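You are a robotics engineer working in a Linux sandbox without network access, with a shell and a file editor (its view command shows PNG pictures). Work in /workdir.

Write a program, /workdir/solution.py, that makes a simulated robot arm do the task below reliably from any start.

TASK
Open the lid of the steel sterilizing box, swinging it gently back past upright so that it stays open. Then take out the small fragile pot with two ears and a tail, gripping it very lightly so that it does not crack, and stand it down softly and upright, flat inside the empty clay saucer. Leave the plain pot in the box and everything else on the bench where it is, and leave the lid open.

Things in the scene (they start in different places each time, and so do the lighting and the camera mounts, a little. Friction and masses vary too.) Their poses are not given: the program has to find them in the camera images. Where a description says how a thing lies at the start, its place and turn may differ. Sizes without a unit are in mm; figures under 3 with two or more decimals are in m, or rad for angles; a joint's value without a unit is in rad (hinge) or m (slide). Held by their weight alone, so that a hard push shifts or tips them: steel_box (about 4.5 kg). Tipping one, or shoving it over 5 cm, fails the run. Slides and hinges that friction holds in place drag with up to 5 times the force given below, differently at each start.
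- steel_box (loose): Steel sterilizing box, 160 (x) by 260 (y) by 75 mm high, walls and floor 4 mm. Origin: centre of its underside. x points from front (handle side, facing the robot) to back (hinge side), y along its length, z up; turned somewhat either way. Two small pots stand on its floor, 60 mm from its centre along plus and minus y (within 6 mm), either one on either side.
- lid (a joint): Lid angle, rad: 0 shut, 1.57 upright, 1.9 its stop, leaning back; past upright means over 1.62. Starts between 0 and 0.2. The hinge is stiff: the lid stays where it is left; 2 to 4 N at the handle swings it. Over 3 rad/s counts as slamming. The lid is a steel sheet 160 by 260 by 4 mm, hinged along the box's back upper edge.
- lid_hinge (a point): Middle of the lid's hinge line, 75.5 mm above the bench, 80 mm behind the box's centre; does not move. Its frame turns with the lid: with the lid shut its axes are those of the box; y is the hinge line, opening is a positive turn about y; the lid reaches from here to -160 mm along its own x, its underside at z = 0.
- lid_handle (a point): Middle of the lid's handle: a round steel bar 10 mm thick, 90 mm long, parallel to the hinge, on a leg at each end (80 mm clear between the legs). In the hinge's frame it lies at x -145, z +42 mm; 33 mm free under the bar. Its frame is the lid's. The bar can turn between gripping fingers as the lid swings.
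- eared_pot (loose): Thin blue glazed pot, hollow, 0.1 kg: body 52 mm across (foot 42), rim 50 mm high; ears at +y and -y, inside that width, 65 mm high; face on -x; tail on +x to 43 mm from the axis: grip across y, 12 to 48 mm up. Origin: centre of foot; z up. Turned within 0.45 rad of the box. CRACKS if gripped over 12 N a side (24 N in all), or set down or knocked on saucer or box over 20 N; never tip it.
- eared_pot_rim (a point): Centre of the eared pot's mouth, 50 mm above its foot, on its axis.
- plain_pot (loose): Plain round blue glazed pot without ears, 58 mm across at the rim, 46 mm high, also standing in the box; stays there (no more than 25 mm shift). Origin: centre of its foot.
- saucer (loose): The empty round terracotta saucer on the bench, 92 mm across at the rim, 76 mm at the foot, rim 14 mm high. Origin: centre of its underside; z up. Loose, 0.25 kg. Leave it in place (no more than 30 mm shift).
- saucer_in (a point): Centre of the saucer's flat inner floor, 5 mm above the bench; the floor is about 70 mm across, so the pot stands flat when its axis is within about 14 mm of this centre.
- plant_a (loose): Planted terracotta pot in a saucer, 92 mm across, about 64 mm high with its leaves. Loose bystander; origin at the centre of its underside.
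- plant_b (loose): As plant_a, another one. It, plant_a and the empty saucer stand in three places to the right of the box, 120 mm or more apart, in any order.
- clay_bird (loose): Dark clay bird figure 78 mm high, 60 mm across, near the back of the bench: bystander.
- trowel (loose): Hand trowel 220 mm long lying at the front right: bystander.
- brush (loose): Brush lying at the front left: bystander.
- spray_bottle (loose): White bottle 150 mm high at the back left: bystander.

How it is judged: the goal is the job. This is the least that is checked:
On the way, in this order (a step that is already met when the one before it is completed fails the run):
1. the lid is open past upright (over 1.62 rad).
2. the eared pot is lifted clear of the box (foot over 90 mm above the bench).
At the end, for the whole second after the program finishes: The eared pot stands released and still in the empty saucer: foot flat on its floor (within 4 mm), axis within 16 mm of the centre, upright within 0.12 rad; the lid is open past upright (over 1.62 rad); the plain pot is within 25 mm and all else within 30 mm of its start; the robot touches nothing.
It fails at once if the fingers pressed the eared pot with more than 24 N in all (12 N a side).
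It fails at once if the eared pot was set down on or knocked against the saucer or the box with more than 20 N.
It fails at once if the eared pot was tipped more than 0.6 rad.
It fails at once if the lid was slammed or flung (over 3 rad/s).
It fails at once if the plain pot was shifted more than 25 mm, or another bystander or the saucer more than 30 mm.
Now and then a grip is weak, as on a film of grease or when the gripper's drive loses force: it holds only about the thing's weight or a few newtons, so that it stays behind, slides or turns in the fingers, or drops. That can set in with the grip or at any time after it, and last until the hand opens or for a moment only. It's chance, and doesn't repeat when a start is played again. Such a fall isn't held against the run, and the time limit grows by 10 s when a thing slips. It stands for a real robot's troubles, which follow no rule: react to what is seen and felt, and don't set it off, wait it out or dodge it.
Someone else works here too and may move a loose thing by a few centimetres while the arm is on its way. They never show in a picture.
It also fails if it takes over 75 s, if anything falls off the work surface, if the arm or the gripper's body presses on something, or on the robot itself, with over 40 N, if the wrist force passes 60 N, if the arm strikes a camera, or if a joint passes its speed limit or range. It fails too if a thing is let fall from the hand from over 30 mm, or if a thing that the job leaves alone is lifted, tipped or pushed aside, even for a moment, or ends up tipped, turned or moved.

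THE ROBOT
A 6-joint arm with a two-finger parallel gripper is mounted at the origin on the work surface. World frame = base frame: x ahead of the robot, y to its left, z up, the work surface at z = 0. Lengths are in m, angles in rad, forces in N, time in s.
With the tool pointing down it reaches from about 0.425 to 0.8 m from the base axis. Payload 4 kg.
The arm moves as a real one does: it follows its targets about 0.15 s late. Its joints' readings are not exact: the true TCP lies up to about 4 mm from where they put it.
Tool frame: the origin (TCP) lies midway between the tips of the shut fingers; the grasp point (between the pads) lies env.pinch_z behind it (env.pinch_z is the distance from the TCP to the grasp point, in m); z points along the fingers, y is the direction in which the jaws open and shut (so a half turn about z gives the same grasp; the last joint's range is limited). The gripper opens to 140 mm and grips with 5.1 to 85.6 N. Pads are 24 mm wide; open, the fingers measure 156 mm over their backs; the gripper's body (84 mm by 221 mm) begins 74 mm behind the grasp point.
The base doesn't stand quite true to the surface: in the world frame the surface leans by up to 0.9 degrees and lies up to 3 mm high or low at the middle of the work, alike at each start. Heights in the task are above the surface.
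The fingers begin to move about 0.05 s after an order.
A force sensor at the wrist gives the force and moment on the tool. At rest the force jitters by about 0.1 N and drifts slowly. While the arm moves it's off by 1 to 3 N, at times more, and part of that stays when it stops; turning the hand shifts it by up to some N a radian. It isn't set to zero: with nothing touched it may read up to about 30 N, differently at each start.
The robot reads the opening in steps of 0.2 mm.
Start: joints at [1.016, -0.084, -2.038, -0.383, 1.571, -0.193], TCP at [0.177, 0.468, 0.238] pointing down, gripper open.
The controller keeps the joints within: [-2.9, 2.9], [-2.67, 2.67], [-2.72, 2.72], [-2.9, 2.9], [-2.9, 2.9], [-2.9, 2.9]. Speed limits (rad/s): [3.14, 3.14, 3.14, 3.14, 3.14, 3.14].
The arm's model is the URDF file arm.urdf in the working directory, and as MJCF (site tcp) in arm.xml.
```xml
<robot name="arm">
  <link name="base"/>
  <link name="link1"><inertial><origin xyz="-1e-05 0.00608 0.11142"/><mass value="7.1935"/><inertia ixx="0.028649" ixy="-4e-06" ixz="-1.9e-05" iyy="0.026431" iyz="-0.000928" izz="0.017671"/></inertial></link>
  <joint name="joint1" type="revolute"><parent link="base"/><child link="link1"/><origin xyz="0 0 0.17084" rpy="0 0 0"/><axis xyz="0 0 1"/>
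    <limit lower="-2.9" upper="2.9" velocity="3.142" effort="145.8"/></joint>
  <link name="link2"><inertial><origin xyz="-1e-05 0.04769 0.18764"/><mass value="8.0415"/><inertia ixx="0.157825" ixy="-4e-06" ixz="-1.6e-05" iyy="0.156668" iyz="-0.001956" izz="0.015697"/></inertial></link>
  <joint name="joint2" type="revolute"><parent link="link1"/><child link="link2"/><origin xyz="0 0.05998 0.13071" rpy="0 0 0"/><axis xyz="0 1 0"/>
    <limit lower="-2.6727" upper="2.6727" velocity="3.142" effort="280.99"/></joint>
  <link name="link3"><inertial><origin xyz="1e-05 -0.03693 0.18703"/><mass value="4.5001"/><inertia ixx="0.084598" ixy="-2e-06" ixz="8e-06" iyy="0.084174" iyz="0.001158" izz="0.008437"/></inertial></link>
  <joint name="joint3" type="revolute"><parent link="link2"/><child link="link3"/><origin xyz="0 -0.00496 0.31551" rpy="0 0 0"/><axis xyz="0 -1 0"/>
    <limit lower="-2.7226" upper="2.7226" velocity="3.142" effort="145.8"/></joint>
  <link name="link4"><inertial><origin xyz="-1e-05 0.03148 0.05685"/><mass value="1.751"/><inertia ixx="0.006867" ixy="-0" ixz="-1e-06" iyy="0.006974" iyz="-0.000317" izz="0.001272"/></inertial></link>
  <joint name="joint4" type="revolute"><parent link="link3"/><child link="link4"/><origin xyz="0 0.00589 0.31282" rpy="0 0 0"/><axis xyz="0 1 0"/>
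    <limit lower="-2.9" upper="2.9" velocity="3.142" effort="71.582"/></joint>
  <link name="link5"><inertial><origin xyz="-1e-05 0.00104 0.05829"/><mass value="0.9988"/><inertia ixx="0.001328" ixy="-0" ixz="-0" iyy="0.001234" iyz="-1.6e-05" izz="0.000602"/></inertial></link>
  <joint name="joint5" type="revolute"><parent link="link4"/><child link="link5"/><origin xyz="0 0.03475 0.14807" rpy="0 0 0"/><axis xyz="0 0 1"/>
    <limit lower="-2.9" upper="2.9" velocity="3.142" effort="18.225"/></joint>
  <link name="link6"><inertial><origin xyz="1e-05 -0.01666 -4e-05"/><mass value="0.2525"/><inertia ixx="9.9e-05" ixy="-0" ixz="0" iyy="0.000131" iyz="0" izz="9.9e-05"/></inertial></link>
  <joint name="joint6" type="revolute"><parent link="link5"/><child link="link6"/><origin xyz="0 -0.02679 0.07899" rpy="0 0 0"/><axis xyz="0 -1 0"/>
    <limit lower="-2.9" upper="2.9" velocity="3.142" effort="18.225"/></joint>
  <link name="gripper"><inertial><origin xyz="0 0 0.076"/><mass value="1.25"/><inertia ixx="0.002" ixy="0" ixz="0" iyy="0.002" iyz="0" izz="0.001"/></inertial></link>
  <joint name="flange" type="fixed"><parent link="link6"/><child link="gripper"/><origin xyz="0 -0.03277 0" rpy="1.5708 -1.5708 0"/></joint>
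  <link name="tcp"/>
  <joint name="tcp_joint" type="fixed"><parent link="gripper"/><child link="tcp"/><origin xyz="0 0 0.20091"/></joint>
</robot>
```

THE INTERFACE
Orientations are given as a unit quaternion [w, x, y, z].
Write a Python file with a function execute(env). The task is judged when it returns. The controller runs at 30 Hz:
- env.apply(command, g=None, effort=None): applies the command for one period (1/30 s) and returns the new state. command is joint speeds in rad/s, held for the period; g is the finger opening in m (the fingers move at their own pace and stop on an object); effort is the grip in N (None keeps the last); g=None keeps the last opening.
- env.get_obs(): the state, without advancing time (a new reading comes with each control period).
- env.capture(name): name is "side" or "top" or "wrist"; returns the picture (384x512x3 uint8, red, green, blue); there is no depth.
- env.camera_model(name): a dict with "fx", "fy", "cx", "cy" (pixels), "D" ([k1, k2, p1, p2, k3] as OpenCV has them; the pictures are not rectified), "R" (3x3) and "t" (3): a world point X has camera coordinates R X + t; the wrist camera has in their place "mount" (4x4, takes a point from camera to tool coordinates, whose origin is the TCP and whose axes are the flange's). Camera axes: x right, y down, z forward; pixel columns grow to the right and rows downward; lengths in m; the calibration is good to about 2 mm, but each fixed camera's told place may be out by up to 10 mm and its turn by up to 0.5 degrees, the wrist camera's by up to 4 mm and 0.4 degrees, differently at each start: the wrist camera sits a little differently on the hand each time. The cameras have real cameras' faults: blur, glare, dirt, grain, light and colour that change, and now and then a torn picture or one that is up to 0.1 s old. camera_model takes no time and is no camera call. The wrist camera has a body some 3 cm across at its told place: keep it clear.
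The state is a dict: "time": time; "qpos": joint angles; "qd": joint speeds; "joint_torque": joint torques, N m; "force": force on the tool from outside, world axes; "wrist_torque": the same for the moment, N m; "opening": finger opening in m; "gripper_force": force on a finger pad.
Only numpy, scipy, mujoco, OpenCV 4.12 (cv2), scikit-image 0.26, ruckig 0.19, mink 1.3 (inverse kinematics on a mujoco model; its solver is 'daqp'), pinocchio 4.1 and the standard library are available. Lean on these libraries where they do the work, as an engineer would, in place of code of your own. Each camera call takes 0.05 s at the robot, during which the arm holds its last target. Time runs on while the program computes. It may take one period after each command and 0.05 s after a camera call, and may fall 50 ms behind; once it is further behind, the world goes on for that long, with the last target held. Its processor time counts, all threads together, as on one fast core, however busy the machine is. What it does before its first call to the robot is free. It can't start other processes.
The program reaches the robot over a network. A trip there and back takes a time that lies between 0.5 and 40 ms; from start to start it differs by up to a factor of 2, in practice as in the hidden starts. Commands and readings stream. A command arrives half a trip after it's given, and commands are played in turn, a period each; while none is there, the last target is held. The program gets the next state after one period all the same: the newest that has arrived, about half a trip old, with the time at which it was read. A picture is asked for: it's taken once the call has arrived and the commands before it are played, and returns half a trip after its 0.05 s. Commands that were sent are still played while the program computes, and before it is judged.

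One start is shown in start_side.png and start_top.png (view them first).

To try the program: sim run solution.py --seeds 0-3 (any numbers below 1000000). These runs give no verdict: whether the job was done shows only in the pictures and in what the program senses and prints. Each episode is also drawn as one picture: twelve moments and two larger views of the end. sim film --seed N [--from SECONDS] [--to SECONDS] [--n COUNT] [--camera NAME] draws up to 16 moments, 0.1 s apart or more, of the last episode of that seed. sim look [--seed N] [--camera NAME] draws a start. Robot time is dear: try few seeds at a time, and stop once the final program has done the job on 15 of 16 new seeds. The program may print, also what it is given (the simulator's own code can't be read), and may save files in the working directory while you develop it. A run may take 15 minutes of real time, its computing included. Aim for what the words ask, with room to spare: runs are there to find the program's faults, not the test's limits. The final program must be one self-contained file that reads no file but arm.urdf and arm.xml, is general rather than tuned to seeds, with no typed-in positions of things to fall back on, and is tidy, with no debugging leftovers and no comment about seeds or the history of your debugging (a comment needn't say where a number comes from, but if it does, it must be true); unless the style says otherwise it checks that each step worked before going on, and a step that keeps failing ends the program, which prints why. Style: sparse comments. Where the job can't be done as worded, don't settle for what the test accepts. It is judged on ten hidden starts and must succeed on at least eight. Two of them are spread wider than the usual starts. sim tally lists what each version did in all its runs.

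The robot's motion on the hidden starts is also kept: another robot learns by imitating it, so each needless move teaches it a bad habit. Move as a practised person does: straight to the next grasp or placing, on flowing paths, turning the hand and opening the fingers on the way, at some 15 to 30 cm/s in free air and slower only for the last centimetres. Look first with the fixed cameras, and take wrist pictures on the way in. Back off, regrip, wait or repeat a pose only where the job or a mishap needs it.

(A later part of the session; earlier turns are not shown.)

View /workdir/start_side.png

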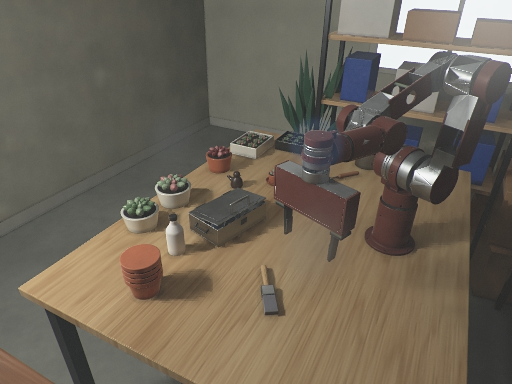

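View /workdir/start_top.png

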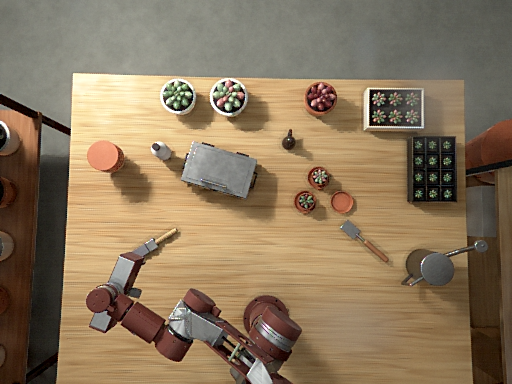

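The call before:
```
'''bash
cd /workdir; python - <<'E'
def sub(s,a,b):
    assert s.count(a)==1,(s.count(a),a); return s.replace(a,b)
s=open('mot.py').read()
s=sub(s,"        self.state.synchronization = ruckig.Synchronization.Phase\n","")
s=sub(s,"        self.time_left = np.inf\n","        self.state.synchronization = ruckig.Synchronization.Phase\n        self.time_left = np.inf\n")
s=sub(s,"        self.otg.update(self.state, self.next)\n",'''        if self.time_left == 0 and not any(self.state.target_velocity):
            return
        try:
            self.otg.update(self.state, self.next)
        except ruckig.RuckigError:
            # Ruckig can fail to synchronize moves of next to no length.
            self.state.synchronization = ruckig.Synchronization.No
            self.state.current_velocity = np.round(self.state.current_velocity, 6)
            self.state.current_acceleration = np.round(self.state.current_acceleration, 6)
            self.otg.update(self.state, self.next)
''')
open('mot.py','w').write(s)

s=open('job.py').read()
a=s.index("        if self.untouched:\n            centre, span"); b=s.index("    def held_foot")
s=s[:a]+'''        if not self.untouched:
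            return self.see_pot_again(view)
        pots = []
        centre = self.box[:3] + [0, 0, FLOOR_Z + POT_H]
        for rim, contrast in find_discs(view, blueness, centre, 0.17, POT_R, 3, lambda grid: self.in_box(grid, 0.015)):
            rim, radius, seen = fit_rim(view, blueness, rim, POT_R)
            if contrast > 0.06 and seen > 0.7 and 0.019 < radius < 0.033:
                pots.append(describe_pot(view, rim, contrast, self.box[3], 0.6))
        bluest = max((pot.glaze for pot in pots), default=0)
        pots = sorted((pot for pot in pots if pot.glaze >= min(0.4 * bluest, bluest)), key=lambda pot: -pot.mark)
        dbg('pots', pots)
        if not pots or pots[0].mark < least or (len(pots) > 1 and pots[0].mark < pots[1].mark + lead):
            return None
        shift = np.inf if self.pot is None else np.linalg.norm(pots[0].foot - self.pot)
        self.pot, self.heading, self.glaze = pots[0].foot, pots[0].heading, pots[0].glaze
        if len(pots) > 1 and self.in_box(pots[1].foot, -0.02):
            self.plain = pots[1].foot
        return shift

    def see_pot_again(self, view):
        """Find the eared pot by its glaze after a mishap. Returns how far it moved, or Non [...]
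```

```bash
cd /workdir; sed -n '480,$p' solution.py
```

```text
1103 solution.py
HANDLE_GRIP, HANDLE_GRIP_LIGHT, POT_GRIP, POT_GRIP_FIRM = 16.0, 11.0, 5.3, 8.0
GRASP_Z, HOVER_Z, CARRY_Z = 0.029, 0.092, 0.11
POT_LEAN = 0.12  # keeps the wrist camera clear of the open lid

Pot = namedtuple("Pot", "foot heading mark glaze")


def rot_z(a):
    c, s = np.cos(a), np.sin(a)
    return np.array([[c, -s, 0], [s, c, 0], [0, 0, 1.0]])


def rot_y(a):
    c, s = np.cos(a), np.sin(a)
    return np.array([[c, 0, s], [0, 1.0, 0], [-s, 0, c]])


def rot_x(a):
    c, s = np.cos(a), np.sin(a)
    return np.array([[1.0, 0, 0], [0, c, -s], [0, s, c]])


class View:
    def __init__(self, image, model, tool=None):
        self.rgb = image.astype(np.float32)
        self.model, self.tool = model, tool
        self.free = np.ones(image.shape[:2], np.float32)
        if tool is None:
            self.R, self.t = np.asarray(model["R"]), np.asarray(model["t"])
        else:
            pose = tool @ np.asarray(model["mount"])
            self.R, self.t = pose[:3, :3].T, -pose[:3, :3].T @ pose[:3, 3]
            self.free[BODY_ROW:] = 0
        self.eye = -self.R.T @ self.t

    def project(self, points):
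        m = self.model
        c = points @ self.R.T + self.t
        depth = np.maximum(c[..., 2], 0.01)
        x, y = c[..., 0] / depth, c[..., 1] / depth
        k1, k2, p1, p2, k3 = m["D"]
        r2 = np.minimum(x * x + y * y, 1.5)
        gain = 1 + r2 * (k1 + r2 * (k2 + r2 * k3))
        u = x * gain + 2 * p1 * x * y + p2 * (r2 + 2 * x * x)
        v = y * gain + 2 * p2 * x * y + p1 * (r2 + 2 * y * y)
        return np.stack([m["fx"] * u + m["cx"], m["fy"] * v + m["cy"]], -1)

    def hide(self, points):
        cv2.fillConvexPoly(self.free, cv2.convexHull(self.project(points).round().astype(np.int32)), 0)

    def hide_fingers(self, opening):
        outline = ((-0.003, 0), (0.010, 0), (-0.003, -0.09), (0.019, -0.09))
        for side in (-1, 1):
            finger = [(x, side * (opening / 2 + y), z, 1) for x in (-0.015, 0.015) for y, z in outline]
            slide = [(x, side * (opening / 2 + y), -0.09, 1) for x in (0, 0.019) for y in (0, 0.07)]
            self.hide(finger @ self.tool[:3].T)
            self.hide(slide @ self.tool[:3].T)

    def sample(self, pixels):
        pixels = pixels.astype(np.float32)
        return (cv2.remap(self.rgb, pixels, None, cv2.INTER_LINEAR, borderMode=cv2.BORDER_REPLICATE),
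                cv2.remap(self.free, pixels, None, cv2.INTER_LINEAR) > 0.99)

    def plan(self, centre, half, step):
        """The picture laid on a level plane: rows run along x, columns along y."""
        n = np.arange(-round(half / step), round(half / step) + 1) * step
        x, y = np.meshgrid(centre[0] + n, centre[1] + n, indexing="ij")
        grid = np.stack([x, y, np.full_like(x, centre[2])], -1)
        return (*self.sample(self.project(grid)), grid)


def box_to_world(box, points):
    return np.asarray(points) @ rot_z(box[3]).T + box[:3]


def lid_to_world(box, points):
    return box_to_world(box, np.asarray(points) @ rot_y(box[4]).T + [BOX_X, 0, HINGE_Z])


def warmth(rgb):
    return (rgb[..., 0] - rgb[..., 2]) / (rgb[..., 0] + rgb[..., 2] + 10)


def find_box(views):
    """Rough pose and contrast of the greyest lid-sized rectangle on the bench ahead of the robot."""
    centre, half, step, yaws = np.array([0.55, 0.1, 0.09]), 0.3, 0.008, np.arange(-1, 1.01, 0.1)
    grey = 0
    for view in views:
        rgb, seen, grid = view.plan(centre, half + 0.17, step)
        warm = warmth(rgb)
        seen &= rgb.min(-1) < 250
        wood = max(np.percentile(warm[seen], 65), 0.05) if seen.any() else 1
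        grey = grey + np.clip(1 - 2 * warm / wood, -1, 1) * seen
    x, y = np.mgrid[-25:26, -25:26] * step
    scores = []
    for yaw in yaws:
        u, v = x * np.cos(yaw) + y * np.sin(yaw), y * np.cos(yaw) - x * np.sin(yaw)
        out = np.maximum(abs(u) - BOX_X, abs(v) - BOX_Y)
        lid, border = out < 0, (out > 0) & (out < 0.035)
        scores.append(cv2.filter2D(grey.astype(np.float32), -1, lid / lid.sum() - 0.7 * border / border.sum()))
    scores = np.where(abs(grid - centre).max(-1) > half, -np.inf, scores)
    k, i, j = np.unravel_index(scores.argmax(), scores.shape)
    return np.r_[grid[i, j, :2], 0, yaws[k], 0.1], scores[k, i, j]


def segment(a, b, count):
    """Short pieces (count, 2, 3) of a straight edge."""
    a, b = np.array(a, float), np.array(b, float)
    share = (np.arange(count) + 0.5)[:, None, None] / count + np.array([0, 0.01])[:, None]
    return a + share * (b - a)


def box_edges(box, eye):
    """The edges of box and lid that show from eye, as a function of (x, y, z, yaw, lid angle)."""
    eye = (eye - box[:3]) @ rot_z(box[3])
    lid_eye = (eye - [BOX_X, 0, HINGE_Z]) @ rot_y(box[4])
    z = LID_T if lid_eye[2] > 0 else 0
    lid = [segment((-LID_LEN, -BOX_Y, z), (-LID_LEN, BOX_Y, z), 26)]
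    lid += [segment((-LID_LEN, y, z), (0, y, z), 20) for y in (-BOX_Y, BOX_Y)]
    body = [np.zeros((0, 2, 3))]
    if lid_eye[2] > 0:
        lid += [segment((0, a, z), (0, b, z), n) for a, b, n in ((-BOX_Y, -0.095, 6), (-0.045, 0.045, 12), (0.095, BOX_Y, 6))]
    sight = lid_eye - [BAR_X, 0, BAR_Z]
    if lid_eye[2] > 0 and np.linalg.norm(sight) > 0.6:
        across = np.array([sight[2], 0, -sight[0]]) / np.hypot(sight[0], sight[2]) * 0.005
        lid += [segment((BAR_X, -0.04, BAR_Z), (BAR_X, 0.04, BAR_Z), 14) + side * across for side in (-1, 1)]
    opened = box[4] > 0.8
    for side in (-1, 1):
        y = side * BOX_Y
        facing = side * eye[1] > BOX_Y + 0.04
        if facing:
            body += [segment((-BOX_X, y, 0), (BOX_X, y, 0), 10)]
            body += [segment((x, y, 0), (x, y, BOX_H), 4) for x in (-BOX_X, BOX_X)]
        if facing or opened:
            body += [segment((-BOX_X, y, BOX_H), (BOX_X * 0.6, y, BOX_H), 12)]
    if opened and lid_eye[2] < 0:
        body += [segment((BOX_X - 0.001, -BOX_Y, BOX_H), (BOX_X - 0.001, BOX_Y, BOX_H), 14)]
    facing = eye[0] < -BOX_X - 0.04
    if facing:
        body += [segment((-BOX_X, -BOX_Y, 0), (-BOX_X, BOX_Y, 0), 14)]
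    if facing or opened:
        body += [segment((-BOX_X, -BOX_Y, BOX_H), (-BOX_X, BOX_Y, BOX_H), 20)]
    lid, body = np.concatenate(lid), np.concatenate(body)
    return lambda p: np.concatenate([lid_to_world(p, lid), box_to_world(p, body)])


def edge_profiles(view, shape, state, spread):
    """Edge strength across each visible model edge, and how far each parameter shifts that edge."""
    pixels = view.project(shape(state))
    at, along = pixels[:, 0], pixels[:, 1] - pixels[:, 0]
    along /= np.linalg.norm(along, axis=1, keepdims=True) + 1e-9
    normal = along[:, ::-1] * [1, -1]
    shift = np.stack([((view.project(shape(state + d)[:, 0]) - at) * normal).sum(1) / 1e-4
                      for d in np.eye(len(state)) * 1e-4], 1)
    reach = int(np.clip(3 * np.linalg.norm(shift * spread, axis=1).max() + 3, 5, 50))
    line = at[:, None] + np.arange(-reach - 1, reach + 2)[:, None] * normal[:, None]
    samples = [view.sample(line + k * along[:, None]) for k in (-1.5, 0, 1.5)]
    colour = np.log(sum(rgb for rgb, _ in samples) / 3 + 10)
    free = samples[1][1]
    change = colour[:, 2:] - colour[:, :-2]
    size = np.hypot(change.mean(-1), 2.5 * (change[..., 0] - change[..., 2]))
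    strength = size / (size + 0.15) * (free[:, 2:] & free[:, :-2])
    keep = free[:, reach + 1]
    return strength[keep], shift[keep]


def fit_edges(view, edges, guess, spread, prior=None):
    """Fit a wire model by random search, then robust least squares. Also returns the share of its edges found."""
    rng = np.random.default_rng(0)
    state, spread = np.array(guess, float), np.array(spread, float)
    prior = spread if prior is None else np.array(prior, float)
    for scale in (1.0, 0.25):
        strength, shift = edge_profiles(view, edges(state, view.eye), state, spread * scale)
        count, width = strength.shape
        if count < 8:
            return state, 0.0
        best, cov = np.zeros(len(state)), np.diag((spread * scale) ** 2)
        for draws, blur in ((1500, 1.5), (500, 1.0), (300, 0.7), (300, 0.5)):
            tries = best + rng.standard_normal((draws, len(state))) @ np.linalg.cholesky(cov).T
            tries[0] = best
            table = cv2.GaussianBlur(strength, (9, 1), blur * max(scale, 0.6))
            index = np.clip(tries @ shift.T + width / 2, 0, width - 1).astype(np.int32)
            score = table.ravel()[index + np.arange(count) * width].mean(1)
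            score -= 0.005 * (((state + tries - guess) / prior) ** 2).sum(1)
            elite = tries[np.argsort(-score)[:20]]
            best = elite[0]
            cov = 0.7 * (elite - best).T @ (elite - best) / len(elite) + np.diag((spread * 0.01) ** 2)
        state = state + best
    for _ in range(2):
        strength, shift = edge_profiles(view, edges(state, view.eye), state, spread * 0)
        rows = np.arange(len(strength))
        peak = (strength[:, 3:8] - 0.02 * np.arange(-2, 3) ** 2).argmax(1) + 3
        left, top, right = (strength[rows, peak + k] for k in (-1, 0, 1))
        offset = peak - 5 + np.clip((left - right) / (2 * np.minimum(left + right - 2 * top, -1e-3)), -1, 1)
        found = (top > 0.3) & (top >= np.maximum(left, right))
        change = np.zeros(len(state))
        for _ in range(4):
            weight = found * top / (1 + ((offset - shift @ change) / 0.6) ** 2) / 2
            change = np.linalg.solve(shift.T * weight @ shift + np.diag(prior ** -2),
                                     shift.T * weight @ offset + (guess - state) / prior ** 2)
        state = state + change
    return state, np.sum(found & (abs(offset - shift @ change) < 1)) / max(len(found), 40)


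def refit_box(view, box, angle_spread=0.03):
    """Fit the box near its last known place, and farther off if it has been moved."""
    best, quality = box, 0.0
    for dx, dy in ((0, 0), (1, 1), (1, -1), (-1, 1), (-1, -1)):
        guess = box + [0.025 * dx, 0.025 * dy, 0, 0, 0]
        fit, found = fit_edges(view, box_edges, guess, [0.012, 0.012, 0.003, 0.04, angle_spread],
                               [0.1, 0.1, 0.004, 0.3, 1.3 * angle_spread])
        if found > quality + 0.03:
            best, quality = fit, found
        if quality > 0.82:
            break
    return best, quality


def blueness(rgb):
    return -warmth(rgb)


def brightness(rgb):
    return np.log(rgb.sum(-1) + 30)


def redness(rgb):
    return (rgb[..., 0] - rgb[..., 1]) / (rgb[..., 0] + rgb[..., 1] + 10)


def find_discs(view, tint, centre, half, radius, count, allowed=None):
    """Centres and contrast of the discs of a tint that stand out most on a level plane."""
    step = radius / 8
    rgb, seen, grid = view.plan(centre, half + 1.6 * radius, step)
    value, seen = (tint(rgb) * seen).astype(np.float32), seen.astype(np.float32)
    r = np.hypot(*np.mgrid[-13:14, -13:14]) / 8
    means, shares = [], []
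    for zone in (r < 0.55, (r >= 0.55) & (r < 0.9), (r > 1.2) & (r < 1.6)):
        shares.append(cv2.filter2D(seen, -1, zone / zone.sum()))
        means.append(cv2.filter2D(value, -1, zone / zone.sum()) / np.maximum(shares[-1], 0.05))
    score = np.minimum(means[0], means[1]) + 0.5 * (means[1] - means[2]) - means[2]
    score[(np.min(shares, 0) < 0.3) | (abs(grid[..., :2] - centre[:2]).max(-1) > half)] = -1
    if allowed is not None:
        score[~allowed(grid)] = -1
    found = []
    for _ in range(count):
        at = np.unravel_index(score.argmax(), score.shape)
        found.append((grid[at], score[at] / 1.5))
        score[np.linalg.norm(grid - grid[at], axis=-1) < 1.9 * radius] = -1
    return found


def polar(view, tint, centre, angles, radii):
    rays = np.stack([np.cos(angles), np.sin(angles), 0 * angles], 1)
    rgb, seen = view.sample(view.project(centre + rays[:, None] * radii[:, None]))
    return tint(rgb), seen


def fit_rim(view, tint, centre, radius):
    """Centre and radius of a level circle bounding a tint, and the share of it that was seen."""
    angles = np.linspace(0, 2 * np.pi, 60, endpoint=False)
    design = np.stack([np.cos(angles), np.sin(angles), np.ones(60)], 1)
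    centre, fitted, rows = np.array(centre), radius, np.arange(60)
    for reach in (0.35, 0.25, 0.15):
        radii = fitted * (1 + np.linspace(-reach, reach, 31))
        value, seen = polar(view, tint, centre, angles, radii)
        fall = -np.gradient(cv2.GaussianBlur(value, (0, 0), 0.8 / reach, sigmaY=0.5), axis=1)
        peak = fall.argmax(1)
        good = seen[:, 5:26].all(1) & seen[rows, peak] & (peak > 1) & (peak < 29)
        if good.sum() < 10:
            return centre, fitted, 0.0
        good &= fall[rows, peak] > 0.3 * np.median(fall[rows, peak][good])
        offset, change = radii[peak] - fitted, np.zeros(3)
        stiff = np.diag([0.01, 0.01, 0.3 if good.sum() > 30 else 5])
        for scale in (0.15, 0.08, 0.05, 0.04):
            weight = good / (1 + ((offset - design @ change) / (scale * radius)) ** 2) ** 2
            change = np.linalg.solve(design.T * weight @ design + stiff,
                                     design.T * weight @ offset + stiff @ [0, 0, radius - fitted])
        centre[:2] += change[:2]
        fitted += change[2]
    return centre, fitted, np.mean(good & (abs(offset - design @ change) < 0.07 * radius))


def mouth_blueness(view, rim):
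    value, seen = polar(view, blueness, rim, np.linspace(0, 2 * np.pi, 16), np.array([0.008, 0.014, 0.019]))
    return np.median(value[seen]) if seen.any() else 0.0


def find_tail(view, foot, heading, span):
    """Direction of the strongest narrow blue spur beside a pot, and its contrast."""
    angles = heading + np.arange(-span - 0.45, span + 0.451, 0.05)
    value, seen = polar(view, blueness, foot + [0, 0, TAIL_Z], angles, np.linspace(0.034, 0.041, 5))
    ring, seen = np.convolve(value.mean(1), np.ones(3) / 3, "same"), seen.all(1)
    spur = (ring[9:-9] - np.maximum(ring[1:-17], ring[17:-1])) * (seen[9:-9] & seen[1:-17] & seen[17:-1])
    return angles[9 + spur.argmax()], spur.max()


def find_ears(view, foot, heading, span):
    """How much brighter two opposite spots in a pot's mouth are than the two between them."""
    angles = heading + np.linspace(-span, span, 9)[:, None] + np.arange(4) * np.pi / 2
    value, seen = polar(view, brightness, foot + [0, 0, POT_H + 0.004], angles.ravel(), np.linspace(0.011, 0.017, 4))
    return (value.mean(1).reshape(9, 4) @ [-0.5, 0.5, -0.5, 0.5]).max() if seen.all() else 0.0


def slide_between(before, after, rim):
    """How far a held pot, its rim at the tool point rim, has slid down between two wrist pictures."""
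    patches = []
    for view, half in ((before, 0.03), (after, 0.048)):
        centre = view.tool[:3] @ np.r_[rim, 1]
        rgb, seen, _ = view.plan(centre, half, 0.001)
        tint = blueness(rgb)
        patches.append(np.where(seen, tint, np.percentile(tint[seen], 25)))
    match = cv2.matchTemplate(patches[1], patches[0], cv2.TM_CCOEFF_NORMED)
    shift = (np.array(np.unravel_index(match.argmax(), match.shape)) - len(match) // 2) * 0.001
    sight = after.eye - centre
    return sight[2] * (shift @ sight[:2]) / (sight[:2] @ sight[:2])


def hand_rotation(pose):
    return rot_z(pose[3]) @ DOWN @ rot_x(pose[4]) @ rot_y(pose[5])


class Kinematics:
    def __init__(self):
        self.model = mujoco.MjModel.from_xml_path("arm.xml")
        self.data = mujoco.MjData(self.model)

    def forward(self, q):
        self.data.qpos[:] = q
        mujoco.mj_kinematics(self.model, self.data)
        tool = np.eye(4)
        tool[:3, :3], tool[:3, 3] = self.data.site_xmat[0].reshape(3, 3), self.data.site_xpos[0]
        return tool

    def inverse(self, pose, q, rounds=4):
        q, rotation, jac = np.array(q), hand_rotation(pose), np.zeros((6, 6))
        for _ in range(rounds):
            tool = self.forward(q)
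            error = np.r_[pose[:3] - tool[:3, 3], Rotation.from_matrix(rotation @ tool[:3, :3].T).as_rotvec()]
            if abs(error).max() < 1e-5:
                break
            mujoco.mj_comPos(self.model, self.data)
            mujoco.mj_jacSite(self.model, self.data, jac[:3], jac[3:], 0)
            change = np.linalg.solve(jac.T @ jac + 1e-4 * np.eye(6), jac.T @ error)
            q += change / max(1, abs(change).max() / 0.4)
        return q, abs(error).max()


class Axes:
    """Jerk-limited motion of a group of coordinates toward a goal that may change on the way."""

    def __init__(self, position, speed, acceleration, jerk):
        n = len(position)
        self.otg, self.state, self.next = ruckig.Ruckig(n, DT), ruckig.InputParameter(n), ruckig.OutputParameter(n)
        self.state.max_velocity, self.state.max_acceleration, self.state.max_jerk = speed, acceleration, jerk
        self.hold(position)

    @property
    def position(self):
        return np.array(self.state.current_position)

    def hold(self, position):
        self.state.current_position = list(position)
        self.state.current_velocity = self.state.current_acceleration = [0.0] * len(position)
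        self.aim(position)
        self.time_left = 0.0

    def aim(self, goal, speed=None, exit_speed=0.0):
        self.goal = np.array(goal, float)
        self.state.target_position, self.state.target_velocity = list(goal), [exit_speed] * len(goal)
        if speed is not None:
            self.state.max_velocity = speed
        self.state.synchronization = ruckig.Synchronization.Phase
        self.time_left = np.inf

    def brake(self):
        self.aim(self.position + 0.3 * np.array(self.state.current_velocity))

    def step(self):
        if self.time_left == 0 and not any(self.state.target_velocity):
            return
        try:
            self.otg.update(self.state, self.next)
        except ruckig.RuckigError:
            # Ruckig can fail to synchronize moves of next to no length.
            self.state.synchronization = ruckig.Synchronization.No
            self.state.current_velocity = np.round(self.state.current_velocity, 6)
            self.state.current_acceleration = np.round(self.state.current_acceleration, 6)
            self.otg.update(self.state, self.next)
        self.next.pass_to_input(self.state)
        self.time_left = max(self.next.trajectory.duration - self.next.time, 0.0)


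class Robot:
    """The hand's pose is (x, y, z, yaw, lean about its x, lean about its y), taken at the TCP."""

    def __init__(self, env, kin):
        self.env, self.kin = env, kin
        self.cameras = {name: env.camera_model(name) for name in ("top", "side", "wrist")}
        self.obs = env.get_obs()
        self.q = np.array(self.obs["qpos"])
        if abs(self.q - START_JOINTS).max() < 0.01:
            self.q = START_JOINTS.copy()
        tool = kin.forward(self.q)
        turn, *lean = Rotation.from_matrix(DOWN @ tool[:3, :3]).as_euler("ZXY")
        self.plane = Axes([*tool[:2, 3], -turn, *lean], [TRAVEL_SPEED, TRAVEL_SPEED, *TURN_SPEEDS],
                          [0.6, 0.6, 5, 2, 2], [3.5, 3.5, 30, 10, 10])
        self.height = Axes([tool[2, 3]], [0.2], [0.6], [4])
        self.opening = self.opening_goal = MAX_OPENING
        self.finger_speed, self.effort = 0.1, None
        self.watch, self.hurry = None, False
        self.forces = [np.array(self.obs["force"])]

    @property
    def pose(self):
        return np.insert(self.plane.position, 2, self.height.position[0])

    @property
    def tool(self):
        return self.kin.forward(self.obs["qpos"])

    def force(self, count=2):
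        return np.mean(self.forces[-count:], 0)

    def travel(self, pose):
        way = abs(pose[:2] - self.plane.position[:2]) + 1e-6
        limit = TRAVEL_SPEED * way.max() / np.linalg.norm(way)
        self.plane.aim(np.delete(pose, 2), [limit, limit, *TURN_SPEEDS])

    def level(self, z, speed=0.2, exit_speed=0.0):
        self.height.aim([z], [speed], exit_speed)

    def fingers(self, opening, speed=0.1, effort=None):
        self.opening_goal, self.finger_speed, self.effort = opening, speed, effort or self.effort

    def open_from_grip(self, opening, speed):
        self.opening = self.obs["opening"]
        self.fingers(opening, speed)

    def halt(self):
        """Stop a descent where the hand is now, taking back what it still lags behind its target."""
        pose, z = self.pose, self.tool[2, 3]
        for height in np.linspace(pose[2], z, int(abs(z - pose[2]) / 0.004) + 2)[1:]:
            self.follow(np.r_[pose[:2], height, pose[3:]])

    def follow(self, pose):
        self.plane.hold(np.delete(pose, 2))
        self.height.hold([pose[2]])
        self.step()

    def step(self):
        for _ in range(1 + self.hurry):
            self.plane.step()
```

```text
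            self.plane.step()
            self.height.step()
        self.hurry = False
        self.opening += np.clip(self.opening_goal - self.opening, -self.finger_speed * DT, self.finger_speed * DT)
        q, _ = self.kin.inverse(self.pose, self.q)
        speed = (np.clip(q, -JOINT_RANGE, JOINT_RANGE) - self.q) / DT
        speed /= max(1, abs(speed).max() / MAX_JOINT_SPEED)
        self.q += speed * DT
        self.obs = self.env.apply(speed, g=float(self.opening), effort=self.effort)
        self.forces.append(np.array(self.obs["force"]))
        if self.watch:
            self.watch()

    def until(self, done, timeout=6.0):
        for _ in range(round(timeout / DT)):
            if done():
                return True
            self.step()
        return False

    def wait(self, seconds):
        self.until(lambda: False, seconds)

    def look(self, name="wrist", hide_fingers=True):
        if name != "wrist":
            return View(self.env.capture(name), self.cameras[name])
        # The target stands still for two periods per picture: gain one before it and one after.
        if max(self.plane.time_left, self.height.time_left) > DT:
            self.hurry = True
            self.step()
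            self.hurry = True
        self.obs = self.env.get_obs()
        view = View(self.env.capture(name), self.cameras[name], self.tool)
        if hide_fingers:
            view.hide_fingers(self.obs["opening"])
        return view


def ring(centre, radius, count=16):
    a = np.linspace(0, 2 * np.pi, count, endpoint=False)
    return centre + radius * np.stack([np.cos(a), np.sin(a), 0 * a], 1)


def describe_pot(view, rim, contrast, heading, span):
    """A pot's mark is high if it has a tail and ears; its heading is that of the tail, if one shows."""
    foot = rim - [0, 0, POT_H]
    direction, tail = find_tail(view, foot, heading, span)
    tail = max(tail, 0) / max(contrast, 0.01)
    heading = direction if tail > 0.2 else heading
    return Pot(foot, heading, tail + find_ears(view, foot, heading, 0.5), mouth_blueness(view, rim))


def is_empty(view, rim):
    """Whether a saucer shows clay rather than a plant inside its rim."""
    rgb, seen = view.sample(view.project(np.array([ring(rim, radius, 24) for radius in (0.012, 0.025, 0.06)])))
    inside, outside = redness(rgb[:2][seen[:2]]), redness(rgb[2][seen[2]])
    return min(len(inside), len(outside)) > 3 and np.percentile(inside, 25) > np.median(outside) + 0.02


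def box_points(box):
    """Points on the lid, its handle, the box's rim and its two carrying grips."""
    xs, ys = np.linspace(-BOX_X, BOX_X, 10), np.linspace(-BOX_Y, BOX_Y, 15)
    lid = [(x - BOX_X, y, 0) for x in xs for y in ys]
    lid += [(BAR_X, y, z) for y in (-0.045, 0, 0.045) for z in (0.02, BAR_Z)]
    body = [(x, side * y, BOX_H) for x in xs for side in (-1, 1) for y in (BOX_Y - 0.004, BOX_Y)]
    body += [(side * (BOX_X - 0.002), y, BOX_H) for y in ys for side in (-1, 1)]
    body += [(x, side * (BOX_Y + 0.022), 0.05) for x in (-0.035, -0.012, 0.012, 0.035) for side in (-1, 1)]
    return np.concatenate([lid_to_world(box, lid), box_to_world(box, body)])


def clearance(pose, opening, points):
    """Least distance to the points from the two fingers, a held pot, the gripper's body, the camera and the wrist."""
    finger = opening / 2 + 0.005
    centres = np.array([(0, finger, -0.045), (0, -finger, -0.045), (0.008, 0, -0.012), (0, 0, -0.143),
                        (0.077, 0.0215, -0.182), (0, 0, -0.25)])
    halves = np.array([(0.012, 0.005, 0.045), (0.012, 0.005, 0.045), (0.035, 0.02, 0.03), (0.042, 0.111, 0.058),
                       (0.018, 0.018, 0.018), (0.045, 0.045, 0.05)])
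    beyond = abs(((points - pose[:3]) @ hand_rotation(pose))[:, None] - centres) - halves
    return (np.linalg.norm(np.maximum(beyond, 0), axis=-1) + np.minimum(beyond.max(-1), 0)).min()


def handle_pose(box):
    """Jaws across the bar; the hand leans only where the arm's reach asks for it."""
    bar = lid_to_world(box, [BAR_X, 0, BAR_Z])
    lean = np.interp(np.hypot(*bar[:2]), [0.38, 0.47, 0.72, 0.82], [-0.25, 0, 0, 0.16])
    pose = np.r_[bar, box[3] + np.pi / 2, -lean, 0]
    pose[:3] += BAR_DEPTH * hand_rotation(pose)[:, 2]
    return pose


class Failure(Exception):
    pass


class Job:
    """The box is (x, y, z, yaw, lid angle); pots and saucer are given by the centre of their foot."""

    def __init__(self, env):
        self.robot = Robot(env, Kinematics())
        self.box = self.box_from_side = self.saucer = None
        self.plants = []
        self.pot = self.plain = self.heading = None
        self.gripped = self.held = None
        self.untouched, self.glaze = True, None
        self.goal = None

    def run(self):
        self.retry("find the box and the empty saucer", self.survey)
        self.retry("open the lid", self.open_lid)
        self.retry("stand the eared pot in the saucer", self.move_pot)

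    def retry(self, what, step, attempts=4):
        for _ in range(attempts):
            try:
                return step()
            except Failure as trouble:
                print(f"{self.robot.obs['time']:.1f} s: {trouble}")
        raise Failure(f"could not {what}")

    # Seeing

    def survey(self):
        top, side = self.robot.look("top"), self.robot.look("side")
        box, contrast = find_box([top, side])
        from_top, top_quality = fit_edges(top, box_edges, box, [0.015, 0.015, 0.001, 0.06, 0.01])
        if top_quality > 0.55:
            box = from_top
        from_side, side_quality = fit_edges(side, box_edges, box, [0.015, 0.015, 0.002, 0.03, 0.05])
        if contrast < 0.6 or max(top_quality, side_quality) < 0.45:
            raise Failure("no box in the fixed cameras' pictures")
        self.box_from_side = from_side
        self.box = np.r_[(box[:2] + from_side[:2]) / 2, 0, (box[3] + from_side[3]) / 2, np.clip(from_side[4], 0, 0.2)]

        def beside_box(grid):
            reach = np.hypot(grid[..., 0], grid[..., 1])
            return (reach > 0.36) & (reach < 0.82) & (grid[..., 1] < self.box[1] - 0.1)

        # The empty saucer is red all over; the two planted ones only at their edge.
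        (centre, contrast), *plants = find_discs(top, redness, np.array([0.52, -0.2, SAUCER_H]), 0.34, 0.044, 3, beside_box)
        centre, radius, seen = fit_rim(top, redness, centre, SAUCER_R)
        if contrast < 0.05 or seen < 0.4 or abs(radius - SAUCER_R) > 0.007:
            raise Failure("no empty saucer in the top picture")
        self.saucer = centre * [1, 1, 0]
        self.plants = [plant * [1, 1, 0] for plant, _ in plants]

    def see_box(self):
        """Update the box from a wrist picture. Returns how far its handle moved, or None if unseen."""
        fit, quality = refit_box(self.robot.look(), self.box)
        if quality < 0.55:
            return None
        before, change = handle_pose(self.box), fit[4] - self.box[4]
        self.box = np.r_[fit[:2], 0, fit[3], max(self.box[4] + change * (0.25 if abs(change) < 0.06 else 0.7), 0)]
        return np.linalg.norm(handle_pose(self.box)[:2] - before[:2])

    def see_lid(self, angles):
        """The lid's angle in a side picture, or None if unseen."""
        view = self.robot.look("side")
        fits = [fit_edges(view, box_edges, np.r_[place[:4], angle], [0.012, 0.012, 0.002, 0.02, 0.07],
                          [0.05, 0.05, 0.002, 0.05, 0.3])
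                for angle in angles for place in (self.box_from_side, self.box)]
        fit, quality = max(fits, key=lambda fit: fit[1])
        return np.clip(fit[4], 0, 1.9) if quality > 0.5 else None

    def in_box(self, points, margin=0.0):
        local = (points - self.box[:3]) @ rot_z(self.box[3])
        return (abs(local[..., 0]) < BOX_X + margin) & (abs(local[..., 1]) < BOX_Y + margin)

    def see_pots(self, view, least=0.45, lead=0.15):
        """Update both pots from a wrist picture. Returns how far the eared one moved, or None if unsure."""
        if not self.untouched:
            return self.see_pot_again(view)
        pots = []
        centre = self.box[:3] + [0, 0, FLOOR_Z + POT_H]
        for rim, contrast in find_discs(view, blueness, centre, 0.17, POT_R, 3, lambda grid: self.in_box(grid, 0.015)):
            rim, radius, seen = fit_rim(view, blueness, rim, POT_R)
            if contrast > 0.06 and seen > 0.7 and 0.019 < radius < 0.033:
                pots.append(describe_pot(view, rim, contrast, self.box[3], 0.6))
        bluest = max((pot.glaze for pot in pots), default=0)
        pots = sorted((pot for pot in pots if pot.glaze >= min(0.4 * bluest, bluest)), key=lambda pot: -pot.mark)
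        if not pots or pots[0].mark < least or (len(pots) > 1 and pots[0].mark < pots[1].mark + lead):
            return None
        shift = np.inf if self.pot is None else np.linalg.norm(pots[0].foot - self.pot)
        self.pot, self.heading, self.glaze = pots[0].foot, pots[0].heading, pots[0].glaze
        if len(pots) > 1 and self.in_box(pots[1].foot, -0.02):
            self.plain = pots[1].foot
        return shift

    def see_pot_again(self, view):
        """Find the eared pot by its glaze after a mishap. Returns how far it moved, or None unless it clearly stands."""
        for rim, contrast in find_discs(view, blueness, np.r_[self.pot[:2], FLOOR_Z + POT_H], 0.17, POT_R, 4):
            rim, radius, seen = fit_rim(view, blueness, rim, POT_R)
            pot = describe_pot(view, rim, contrast, self.box[3], np.pi)
            is_plain = self.plain is not None and np.linalg.norm(pot.foot - self.plain) < 0.035
            if contrast > 0.08 and pot.glaze > 0.4 * self.glaze and not is_plain:
                shift, self.pot, self.heading = np.linalg.norm(pot.foot - self.pot), pot.foot, pot.heading
                return shift if seen > 0.85 and 0.019 < radius < 0.033 and pot.mark > 0.45 else None
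        return None

    def held_foot(self):
        return self.robot.tool[:3] @ np.r_[self.held, 1]

    def see_held(self, view):
        """Update the pot's place in the hand. Returns whether it has slid down, and so looks smaller."""
        tool = view.tool
        expected = tool[:3] @ np.r_[self.gripped, 1] + [0, 0, POT_H]
        (rim, contrast), = find_discs(view, blueness, expected, 0.02, POT_R, 1)
        rim, radius, seen = fit_rim(view, blueness, rim, POT_R)
        if contrast < 0.04 or seen < 0.4:
            return False
        # Inside the box the glaze mirrors the steel, and the rim's size cannot be trusted.
        slid = radius < 0.95 * POT_R and not self.in_box(rim, 0.04)
        if slid:
            rim = view.eye + (rim - view.eye) * min(POT_R / radius, 1.28)
        self.held = (rim - [0, 0, POT_H] - tool[:3, 3]) @ tool[:3, :3]
        return slid

    def see_saucer(self, view, pot):
        """Update the saucer from a wrist picture. Returns how far it moved, or None if unseen."""
        view.hide(np.r_[ring(pot, 0.026), ring(pot + [0, 0, POT_H], 0.03)])
        last = self.saucer + [0, 0, SAUCER_H]
        best, centre = 0.3, None
        for start in [last] + [start for start, _ in find_discs(view, redness, last, 0.09, 0.044, 2)]:
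            rim, radius, seen = fit_rim(view, redness, start, SAUCER_R)
            if seen > best and abs(radius - SAUCER_R) < 0.004 and (np.linalg.norm(rim - last) < 0.04 or is_empty(view, rim)):
                best, centre = seen, rim * [1, 1, 0]
        if centre is None:
            return None
        shift, self.saucer = np.linalg.norm(centre - self.saucer), centre
        return shift

    # Planning

    def obstacles(self):
        points = [box_points(self.box)] + [ring(plant + [0, 0, 0.055], 0.035) for plant in self.plants]
        if self.plain is not None:
            points.append(ring(self.plain + [0, 0, 0.046], 0.029))
        return np.concatenate(points)

    def strain(self, pose, points):
        """Cost of a pose for nearing the joints' limits, or for its forearm nearing the points."""
        kin = self.robot.kin
        q, error = kin.inverse(pose, self.robot.q, 15)
        wrist, elbow = kin.data.body("link6").xpos, kin.data.body("link4").xpos
        forearm = elbow + np.linspace(-0.1, 1, 7)[:, None] * (wrist - elbow)
        gap = np.linalg.norm(points[:, None] - forearm, axis=-1).min() - 0.06
        return (1000 * error + 20 * max(abs(q[2]) - 2.56, 0.4 - abs(q[2]), 0) + 50 * max(abs(q[5]) - 2.7, 0)
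                + 100 * max(0.015 - gap, 0))

    def best_option(self, options):
        """The cheapest of several (cost, pose, opening), counting nearness to obstacles and joint limits."""
        points = self.obstacles()
        costs = [cost + 200 * max(0.012 - clearance(pose, opening, points), 0) for cost, pose, opening in options]
        best, choice = np.inf, None
        for k in np.argsort(costs)[:12]:
            if costs[k] >= best:
                break
            total = costs[k] + self.strain(options[k][1], points)
            if total < best:
                best, choice = total, options[k]
        return choice[1:]

    def plan_grasp(self):
        heading = self.heading - np.pi * np.round((self.heading - self.box[3]) / np.pi)
        options = []
        for turn in np.arange(-0.6, 0.61, 0.15):
            for lean in (0.04, POT_LEAN, 0.22, 0.32):
                pose = np.r_[self.pot + [0, 0, GRASP_Z], heading + turn, 0, lean]
                pose[:3] += self.robot.env.pinch_z * hand_rotation(pose)[:, 2]
                cost = abs(turn) + 2 * abs(lean - POT_LEAN)
                options += [(cost, pose, 0.08), (cost + 0.4, pose, 0.07)]
        return self.best_option(options)

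    def place_pose(self, yaw):
        pose = np.r_[self.saucer + [0, 0, SAUCER_FLOOR_Z], yaw, self.robot.pose[4:]]
        pose[:3] -= hand_rotation(pose) @ self.held
        return pose

    # Moving

    def head_for(self, goal, z):
        """Start toward goal at height z, curving round the open lid if it is in the way."""
        robot, start, points = self.robot, self.robot.pose, box_points(self.box)

        def gaps(a, b, count=14):
            return (clearance(np.r_[pose[:2], z, pose[3:]], 0.06, points) for pose in np.linspace(a, b, count))

        margin = min(0.018, *gaps(start, goal, 2)) - 0.003

        def clear(a, b):
            return all(gap > margin for gap in gaps(a, b))

        if not clear(start, goal):
            vias = [np.r_[box_to_world(self.box, [x, y, 0]), yaw, start[4:]] for x in (0, -0.04, -0.08)
                    for y in (-0.2, -0.26, -0.32) for yaw in np.linspace(start[3], goal[3], 3)]
            vias.sort(key=lambda via: np.linalg.norm((via - start)[:2]) + np.linalg.norm((via - goal)[:2]))
            via = next((via for via in vias if clear(via, goal) and clear(start, via)), None)
            if via is None:
                self.rise(self.above_handle() + 0.03)
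            else:
                robot.travel(via)
                robot.until(lambda: clear(robot.pose, goal))
        robot.travel(goal)

    def rise(self, z):
        if self.robot.pose[2] < z:
            self.robot.level(z, 0.15)
            self.robot.until(lambda: self.robot.height.time_left < 0.15)

    def descend(self, z, speed, limit, exit_speed=0.0):
        """Lower the hand to z; stop and return False if it meets a force over limit on the way."""
        robot = self.robot
        robot.level(z, speed, exit_speed)
        rest = robot.force(8)[2]
        robot.until(lambda: robot.height.time_left < DT or robot.force()[2] - rest > limit)
        if robot.force()[2] - rest > limit:
            robot.halt()
            return False
        return True

    def line_up(self, look, tolerance):
        """Look and correct until a picture confirms where the hand is heading. Returns whether one did."""
        for _ in range(5):
            shift = look()
            if shift is not None and shift < tolerance:
                return True
            self.robot.wait(0.1)
            self.robot.until(lambda: self.robot.plane.time_left < DT)
        return False

    # The lid

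    def above_handle(self):
        return lid_to_world(self.box, [(BAR_X, 0, BAR_Z), (-LID_LEN, 0, 0)])[:, 2].max() + 0.022

    def open_lid(self):
        self.reach_handle()
        try:
            self.swing_lid()
        except Failure:
            self.release_handle()
            self.rise(self.above_handle())
            angle = self.see_lid(np.arange(self.box[4], max(self.box[4] - 0.8, -0.1), -0.15))
            self.box[4] = max(self.box[4] - 0.3, 0) if angle is None else angle
            raise
        self.release_handle()

    def aim_at_handle(self):
        shift = self.see_box()
        self.robot.travel(handle_pose(self.box))
        return shift

    def reach_handle(self):
        robot = self.robot
        self.rise(self.above_handle() - 0.005)
        robot.travel(handle_pose(self.box))
        robot.fingers(0.05 if self.box[4] < 0.4 else 0.034, 0.07)
        robot.step()
        if robot.plane.time_left > 1.2:
            robot.until(lambda: robot.plane.time_left < 0.8)
            self.aim_at_handle()
        robot.level(self.above_handle(), 0.13)
        robot.until(lambda: robot.plane.time_left < 0.1)
        if not self.line_up(self.aim_at_handle, 0.012):
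            raise Failure("the box does not show clearly in the wrist camera")
        if not self.descend(handle_pose(self.box)[2], 0.1, 9):
            raise Failure("the fingers met something on the way down to the handle")
        if (self.see_box() or 0) > 0.012:
            raise Failure("the box has been moved")
        robot.travel(handle_pose(self.box))

    def swing_lid(self):
        robot = self.robot
        robot.fingers(0.0, 0.08, HANDLE_GRIP)
        robot.wait(0.17)
        rest = robot.force(4)
        robot.until(lambda: robot.obs["gripper_force"] > 0.6 * HANDLE_GRIP or robot.obs["opening"] < 0.011, 1.0)
        robot.step()
        for _ in range(3):
            self.follow_arc(rest)
            angle = self.see_lid([1.8, 1.65]) or self.see_lid([1.8, 1.5])
            if angle is None:
                return
            if angle > 1.72:
                self.box[4] = min(angle, LID_OPEN)
                return
            # The box slid back, so the hinge is further on than thought.
            bar = lid_to_world(self.box, [BAR_X, 0, BAR_Z])
            self.box[4] = angle
            self.box[:2] += (bar - lid_to_world(self.box, [BAR_X, 0, BAR_Z]))[:2]
        raise Failure("the lid does not go past upright")

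    def follow_arc(self, rest):
        """Swing the handle round the hinge, steering the force on it so that the box does not slide."""
        robot, box = self.robot, self.box
        angle = Axes([box[4]], [0.9], [1.6], [8])
        angle.aim([LID_OPEN])
        offset, drag = robot.pose - handle_pose(box), 0.0
        while angle.time_left > 0:
            angle.step()
            box[4] = angle.position[0]
            x, _, z = (robot.tool[:3] @ [0, 0, -BAR_DEPTH, 1] - lid_to_world(box, [0, 0, 0])) @ rot_z(box[3])
            bearing = np.arctan2(z, -x)
            inward, sideways, onward = (rot_z(box[3]) @ rot_y(bearing)).T
            push = rest - robot.force()
            drag += 0.2 * (push @ onward - drag)
            # Pulling away from the hinge early and pressing toward it late spares the box's friction on the bench.
            wanted = max(drag, 0) * np.interp(bearing, [0.3, 0.7, 1.05, 1.25, 1.5], [-0.25, -0.6, -0.5, 0, 0.7])
            # The bar rubs as it turns between the pads, so grip it less once it is pushed rather than pulled.
            robot.effort = np.interp(bearing, [0.7, 1.0], [HANDLE_GRIP, HANDLE_GRIP_LIGHT])
            gain = 0.0006 + 0.0008 * inward[2] ** 2
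            offset[:3] += DT * (gain * (wanted - push @ inward) * inward - 0.0006 * (push @ sideways) * sideways)
            robot.follow(handle_pose(box) + offset)
            if not 0.005 < robot.obs["opening"] < 0.016:
                raise Failure("the handle is not in the fingers")
            if np.linalg.norm(push) > 35:
                raise Failure("the lid jams")

    def release_handle(self):
        self.robot.open_from_grip(max(0.024, self.robot.obs["opening"] + 0.006), 0.08)
        self.robot.wait(0.17)

    # The pot

    def move_pot(self):
        if self.pot is None:
            self.pick_out_pot()
        self.reach_pot()
        self.grip_pot()
        try:
            self.robot.watch = self.check_grip
            self.lift_pot()
            self.carry_pot()
            self.set_down()
        finally:
            self.robot.watch = None
            self.release_pot()
        self.check_result()

    def pick_out_pot(self):
        """Come back over the lid's edge, turning the hand, and tell the pots apart on the way."""
        robot, height = self.robot, self.above_handle()
        robot.level(height + 0.005)
        robot.until(lambda: robot.pose[2] > height - 0.025)
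        robot.travel(np.r_[self.box[:4], 0, POT_LEAN])
        robot.wait(0.17)
        if self.see_pots(robot.look(), 0.3, 0.1) is None:
            robot.until(lambda: robot.plane.time_left < 0.3)
            if all(self.see_pots(robot.look()) is None for _ in range(4)):
                raise Failure("the eared pot cannot be told from the plain one")

    def head_for_pot(self):
        self.goal, opening = self.plan_grasp()
        self.robot.fingers(opening)
        if self.untouched:
            self.robot.travel(self.goal)
        else:
            self.head_for(self.goal, self.robot.height.goal[0])

    def aim_at_pot(self):
        shift = self.see_pots(self.robot.look())
        self.head_for_pot()
        return shift

    def check_lid(self):
        """Correct the open box's place from above it, and open the lid further if it has fallen short."""
        view = self.robot.look()
        fit, quality = refit_box(view, self.box, 0.06)
        self.robot.step()
        self.see_pots(view)

        def misfit(box):
            x, y, _ = (self.pot - box[:3]) @ rot_z(box[3])
            return np.hypot(x, abs(y) - 0.06)

        if quality > 0.65 and misfit(fit) < misfit(self.box) + 0.008:
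            self.box = np.r_[fit[:2], 0, fit[3:]]
        self.head_for_pot()
        if self.box[4] < 1.68:
            self.box[4] = self.see_lid([1.8, 1.6]) or self.box[4]
        if self.box[4] < 1.68:
            self.open_lid()
            self.pot = None
            raise Failure("the lid had to be opened further")

    def reach_pot(self):
        robot = self.robot
        self.rise(HOVER_Z)
        self.head_for_pot()
        robot.until(lambda: robot.plane.time_left < 0.65)
        robot.level(HOVER_Z)
        robot.until(lambda: robot.plane.time_left < DT)
        if self.untouched:
            self.check_lid()
        robot.until(lambda: robot.pose[2] < HOVER_Z + 0.03)
        if not self.line_up(self.aim_at_pot, 0.01):
            raise Failure("no upright eared pot shows in the wrist camera")
        if not self.descend(self.goal[2], 0.1, 5):
            raise Failure("the fingers met something on the way down to the pot")

    def grip_pot(self):
        robot = self.robot
        robot.fingers(0.02, 0.05, POT_GRIP)
        robot.until(lambda: robot.obs["opening"] < 0.056, 1.2)
        robot.until(lambda: robot.obs["gripper_force"] > 0.7 * POT_GRIP, 0.3)
        tool, self.untouched = robot.tool, False
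        self.gripped = self.held = (self.pot - tool[:3, 3]) @ tool[:3, :3]
        if not 0.046 < robot.obs["opening"] < 0.056:
            self.release_pot()
            raise Failure("the fingers did not close on the pot's body")

    def check_grip(self):
        if self.robot.obs["opening"] > 0.046:
            self.pot = np.r_[self.held_foot()[:2], FLOOR_Z]
        if self.robot.obs["opening"] < 0.03:
            self.robot.plane.brake()
            self.robot.height.brake()
            raise Failure("the pot slipped out of the fingers")

    def carry_height(self):
        return CARRY_Z + self.robot.tool[2, 3] - self.held_foot()[2]

    def lift_pot(self):
        robot, start = self.robot, self.robot.pose
        before = robot.look(hide_fingers=False)
        self.see_held(before)
        rim = self.held + before.tool[2, :3] * POT_H
        robot.level(self.carry_height(), 0.15)
        robot.until(lambda: robot.pose[2] > start[2] + 0.02)
        after = robot.look(hide_fingers=False)
        slide, lifted = slide_between(before, after, rim), after.tool[2, 3] - before.tool[2, 3]
        if slide > 0.005:
            robot.follow(robot.pose)
            if slide < lifted - 0.003:
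                self.touch_down(start[2] + (robot.pose[2] - start[2]) * slide / lifted)
            raise Failure("the pot slides in the fingers")

    def aim_at_saucer(self):
        robot = self.robot
        view = robot.look(hide_fingers=False)
        if self.see_held(view):
            robot.effort = POT_GRIP_FIRM
        view.hide_fingers(robot.obs["opening"])
        shift = self.see_saucer(view, self.held_foot())
        self.goal = self.place_pose(self.goal[3])
        robot.travel(self.goal)
        return shift

    def carry_pot(self):
        robot, start, height = self.robot, self.robot.pose, self.carry_height()
        yaw = start[3] + np.arctan2(self.saucer[1], self.saucer[0]) - np.arctan2(start[1], start[0])
        self.goal, _ = self.best_option([(0.3 * abs(turn), self.place_pose(yaw + turn), 0.072)
                                         for turn in np.arange(-2.4, 2.41, 0.3)])
        robot.until(lambda: robot.pose[2] > height - 0.04)
        self.head_for(self.goal, height)
        robot.until(lambda: robot.plane.time_left < 0.8)
        self.aim_at_saucer()
        robot.until(lambda: robot.plane.time_left < 0.35)
        robot.level(self.goal[2] + 0.025, 0.15)
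        robot.until(lambda: robot.plane.time_left < DT)
        shift = self.aim_at_saucer()
        if shift is None or shift > 0.012:
            robot.height.brake()
            robot.until(lambda: robot.plane.time_left < 0.15)
            robot.level(self.goal[2] + 0.025, 0.15)
        robot.until(lambda: robot.pose[2] < self.goal[2] + 0.045)

    def touch_down(self, z):
        """Lower the pot, creeping the last millimetres about z, until the wrist feels it stand."""
        robot = self.robot
        robot.effort = POT_GRIP
        if robot.pose[2] > z + 0.015 and not self.descend(z + 0.01, 0.1, 5, -CREEP):
            return
        lowest, felt = max(z - 0.015, 0.015), []
        while robot.pose[2] > lowest + 0.0005:
            robot.level(lowest, CREEP)
            robot.step()
            felt.append(robot.force(1)[2])
            rest = np.median(felt[-12:-3]) if len(felt) > 5 else robot.force(12)[2]
            if robot.force()[2] - rest > 1.8:
                robot.halt()
                robot.wait(0.1)
                if robot.force()[2] - rest > 1.3:
                    return

    def set_down(self):
        robot = self.robot
        for attempts_left in (2, 1, 0):
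            confirmed = self.line_up(self.aim_at_saucer, 0.008)
            self.touch_down(self.goal[2])
            if not attempts_left or (confirmed and robot.tool[2, 3] < self.goal[2] + 0.005):
                return
            # Contact came early: the pot may be on the saucer's rim.
            view = robot.look()
            self.see_saucer(view, self.held_foot())
            if np.linalg.norm((self.held_foot() - self.saucer)[:2]) < 0.01:
                return
            self.rise(self.goal[2] + 0.04)

    def release_pot(self):
        self.robot.open_from_grip(0.072, 0.06)
        self.robot.until(lambda: self.robot.obs["opening"] > 0.064, 1.5)

    def check_result(self):
        robot = self.robot
        robot.level(HOVER_Z + 0.015, 0.15)
        robot.until(lambda: robot.height.time_left < DT)
        for _ in range(4):
            view = robot.look()
            rim, radius, seen = fit_rim(view, blueness, self.pot + [0, 0, POT_H], POT_R)
            if seen > 0.75 and mouth_blueness(view, rim) > 0.25 * self.glaze:
                self.pot = rim - [0, 0, POT_H]
                shift = self.see_saucer(view, self.pot)
                if shift is not None and np.linalg.norm((self.pot - self.saucer)[:2]) < 0.012:
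                    return
        raise Failure("the pot does not stand in the middle of the saucer")


def execute(env):
    job = Job(env)
    try:
        job.run()
        print("Done: the lid is open and the eared pot stands in the saucer.")
    except Failure as trouble:
        print(f"Stopped: {trouble}.")
```

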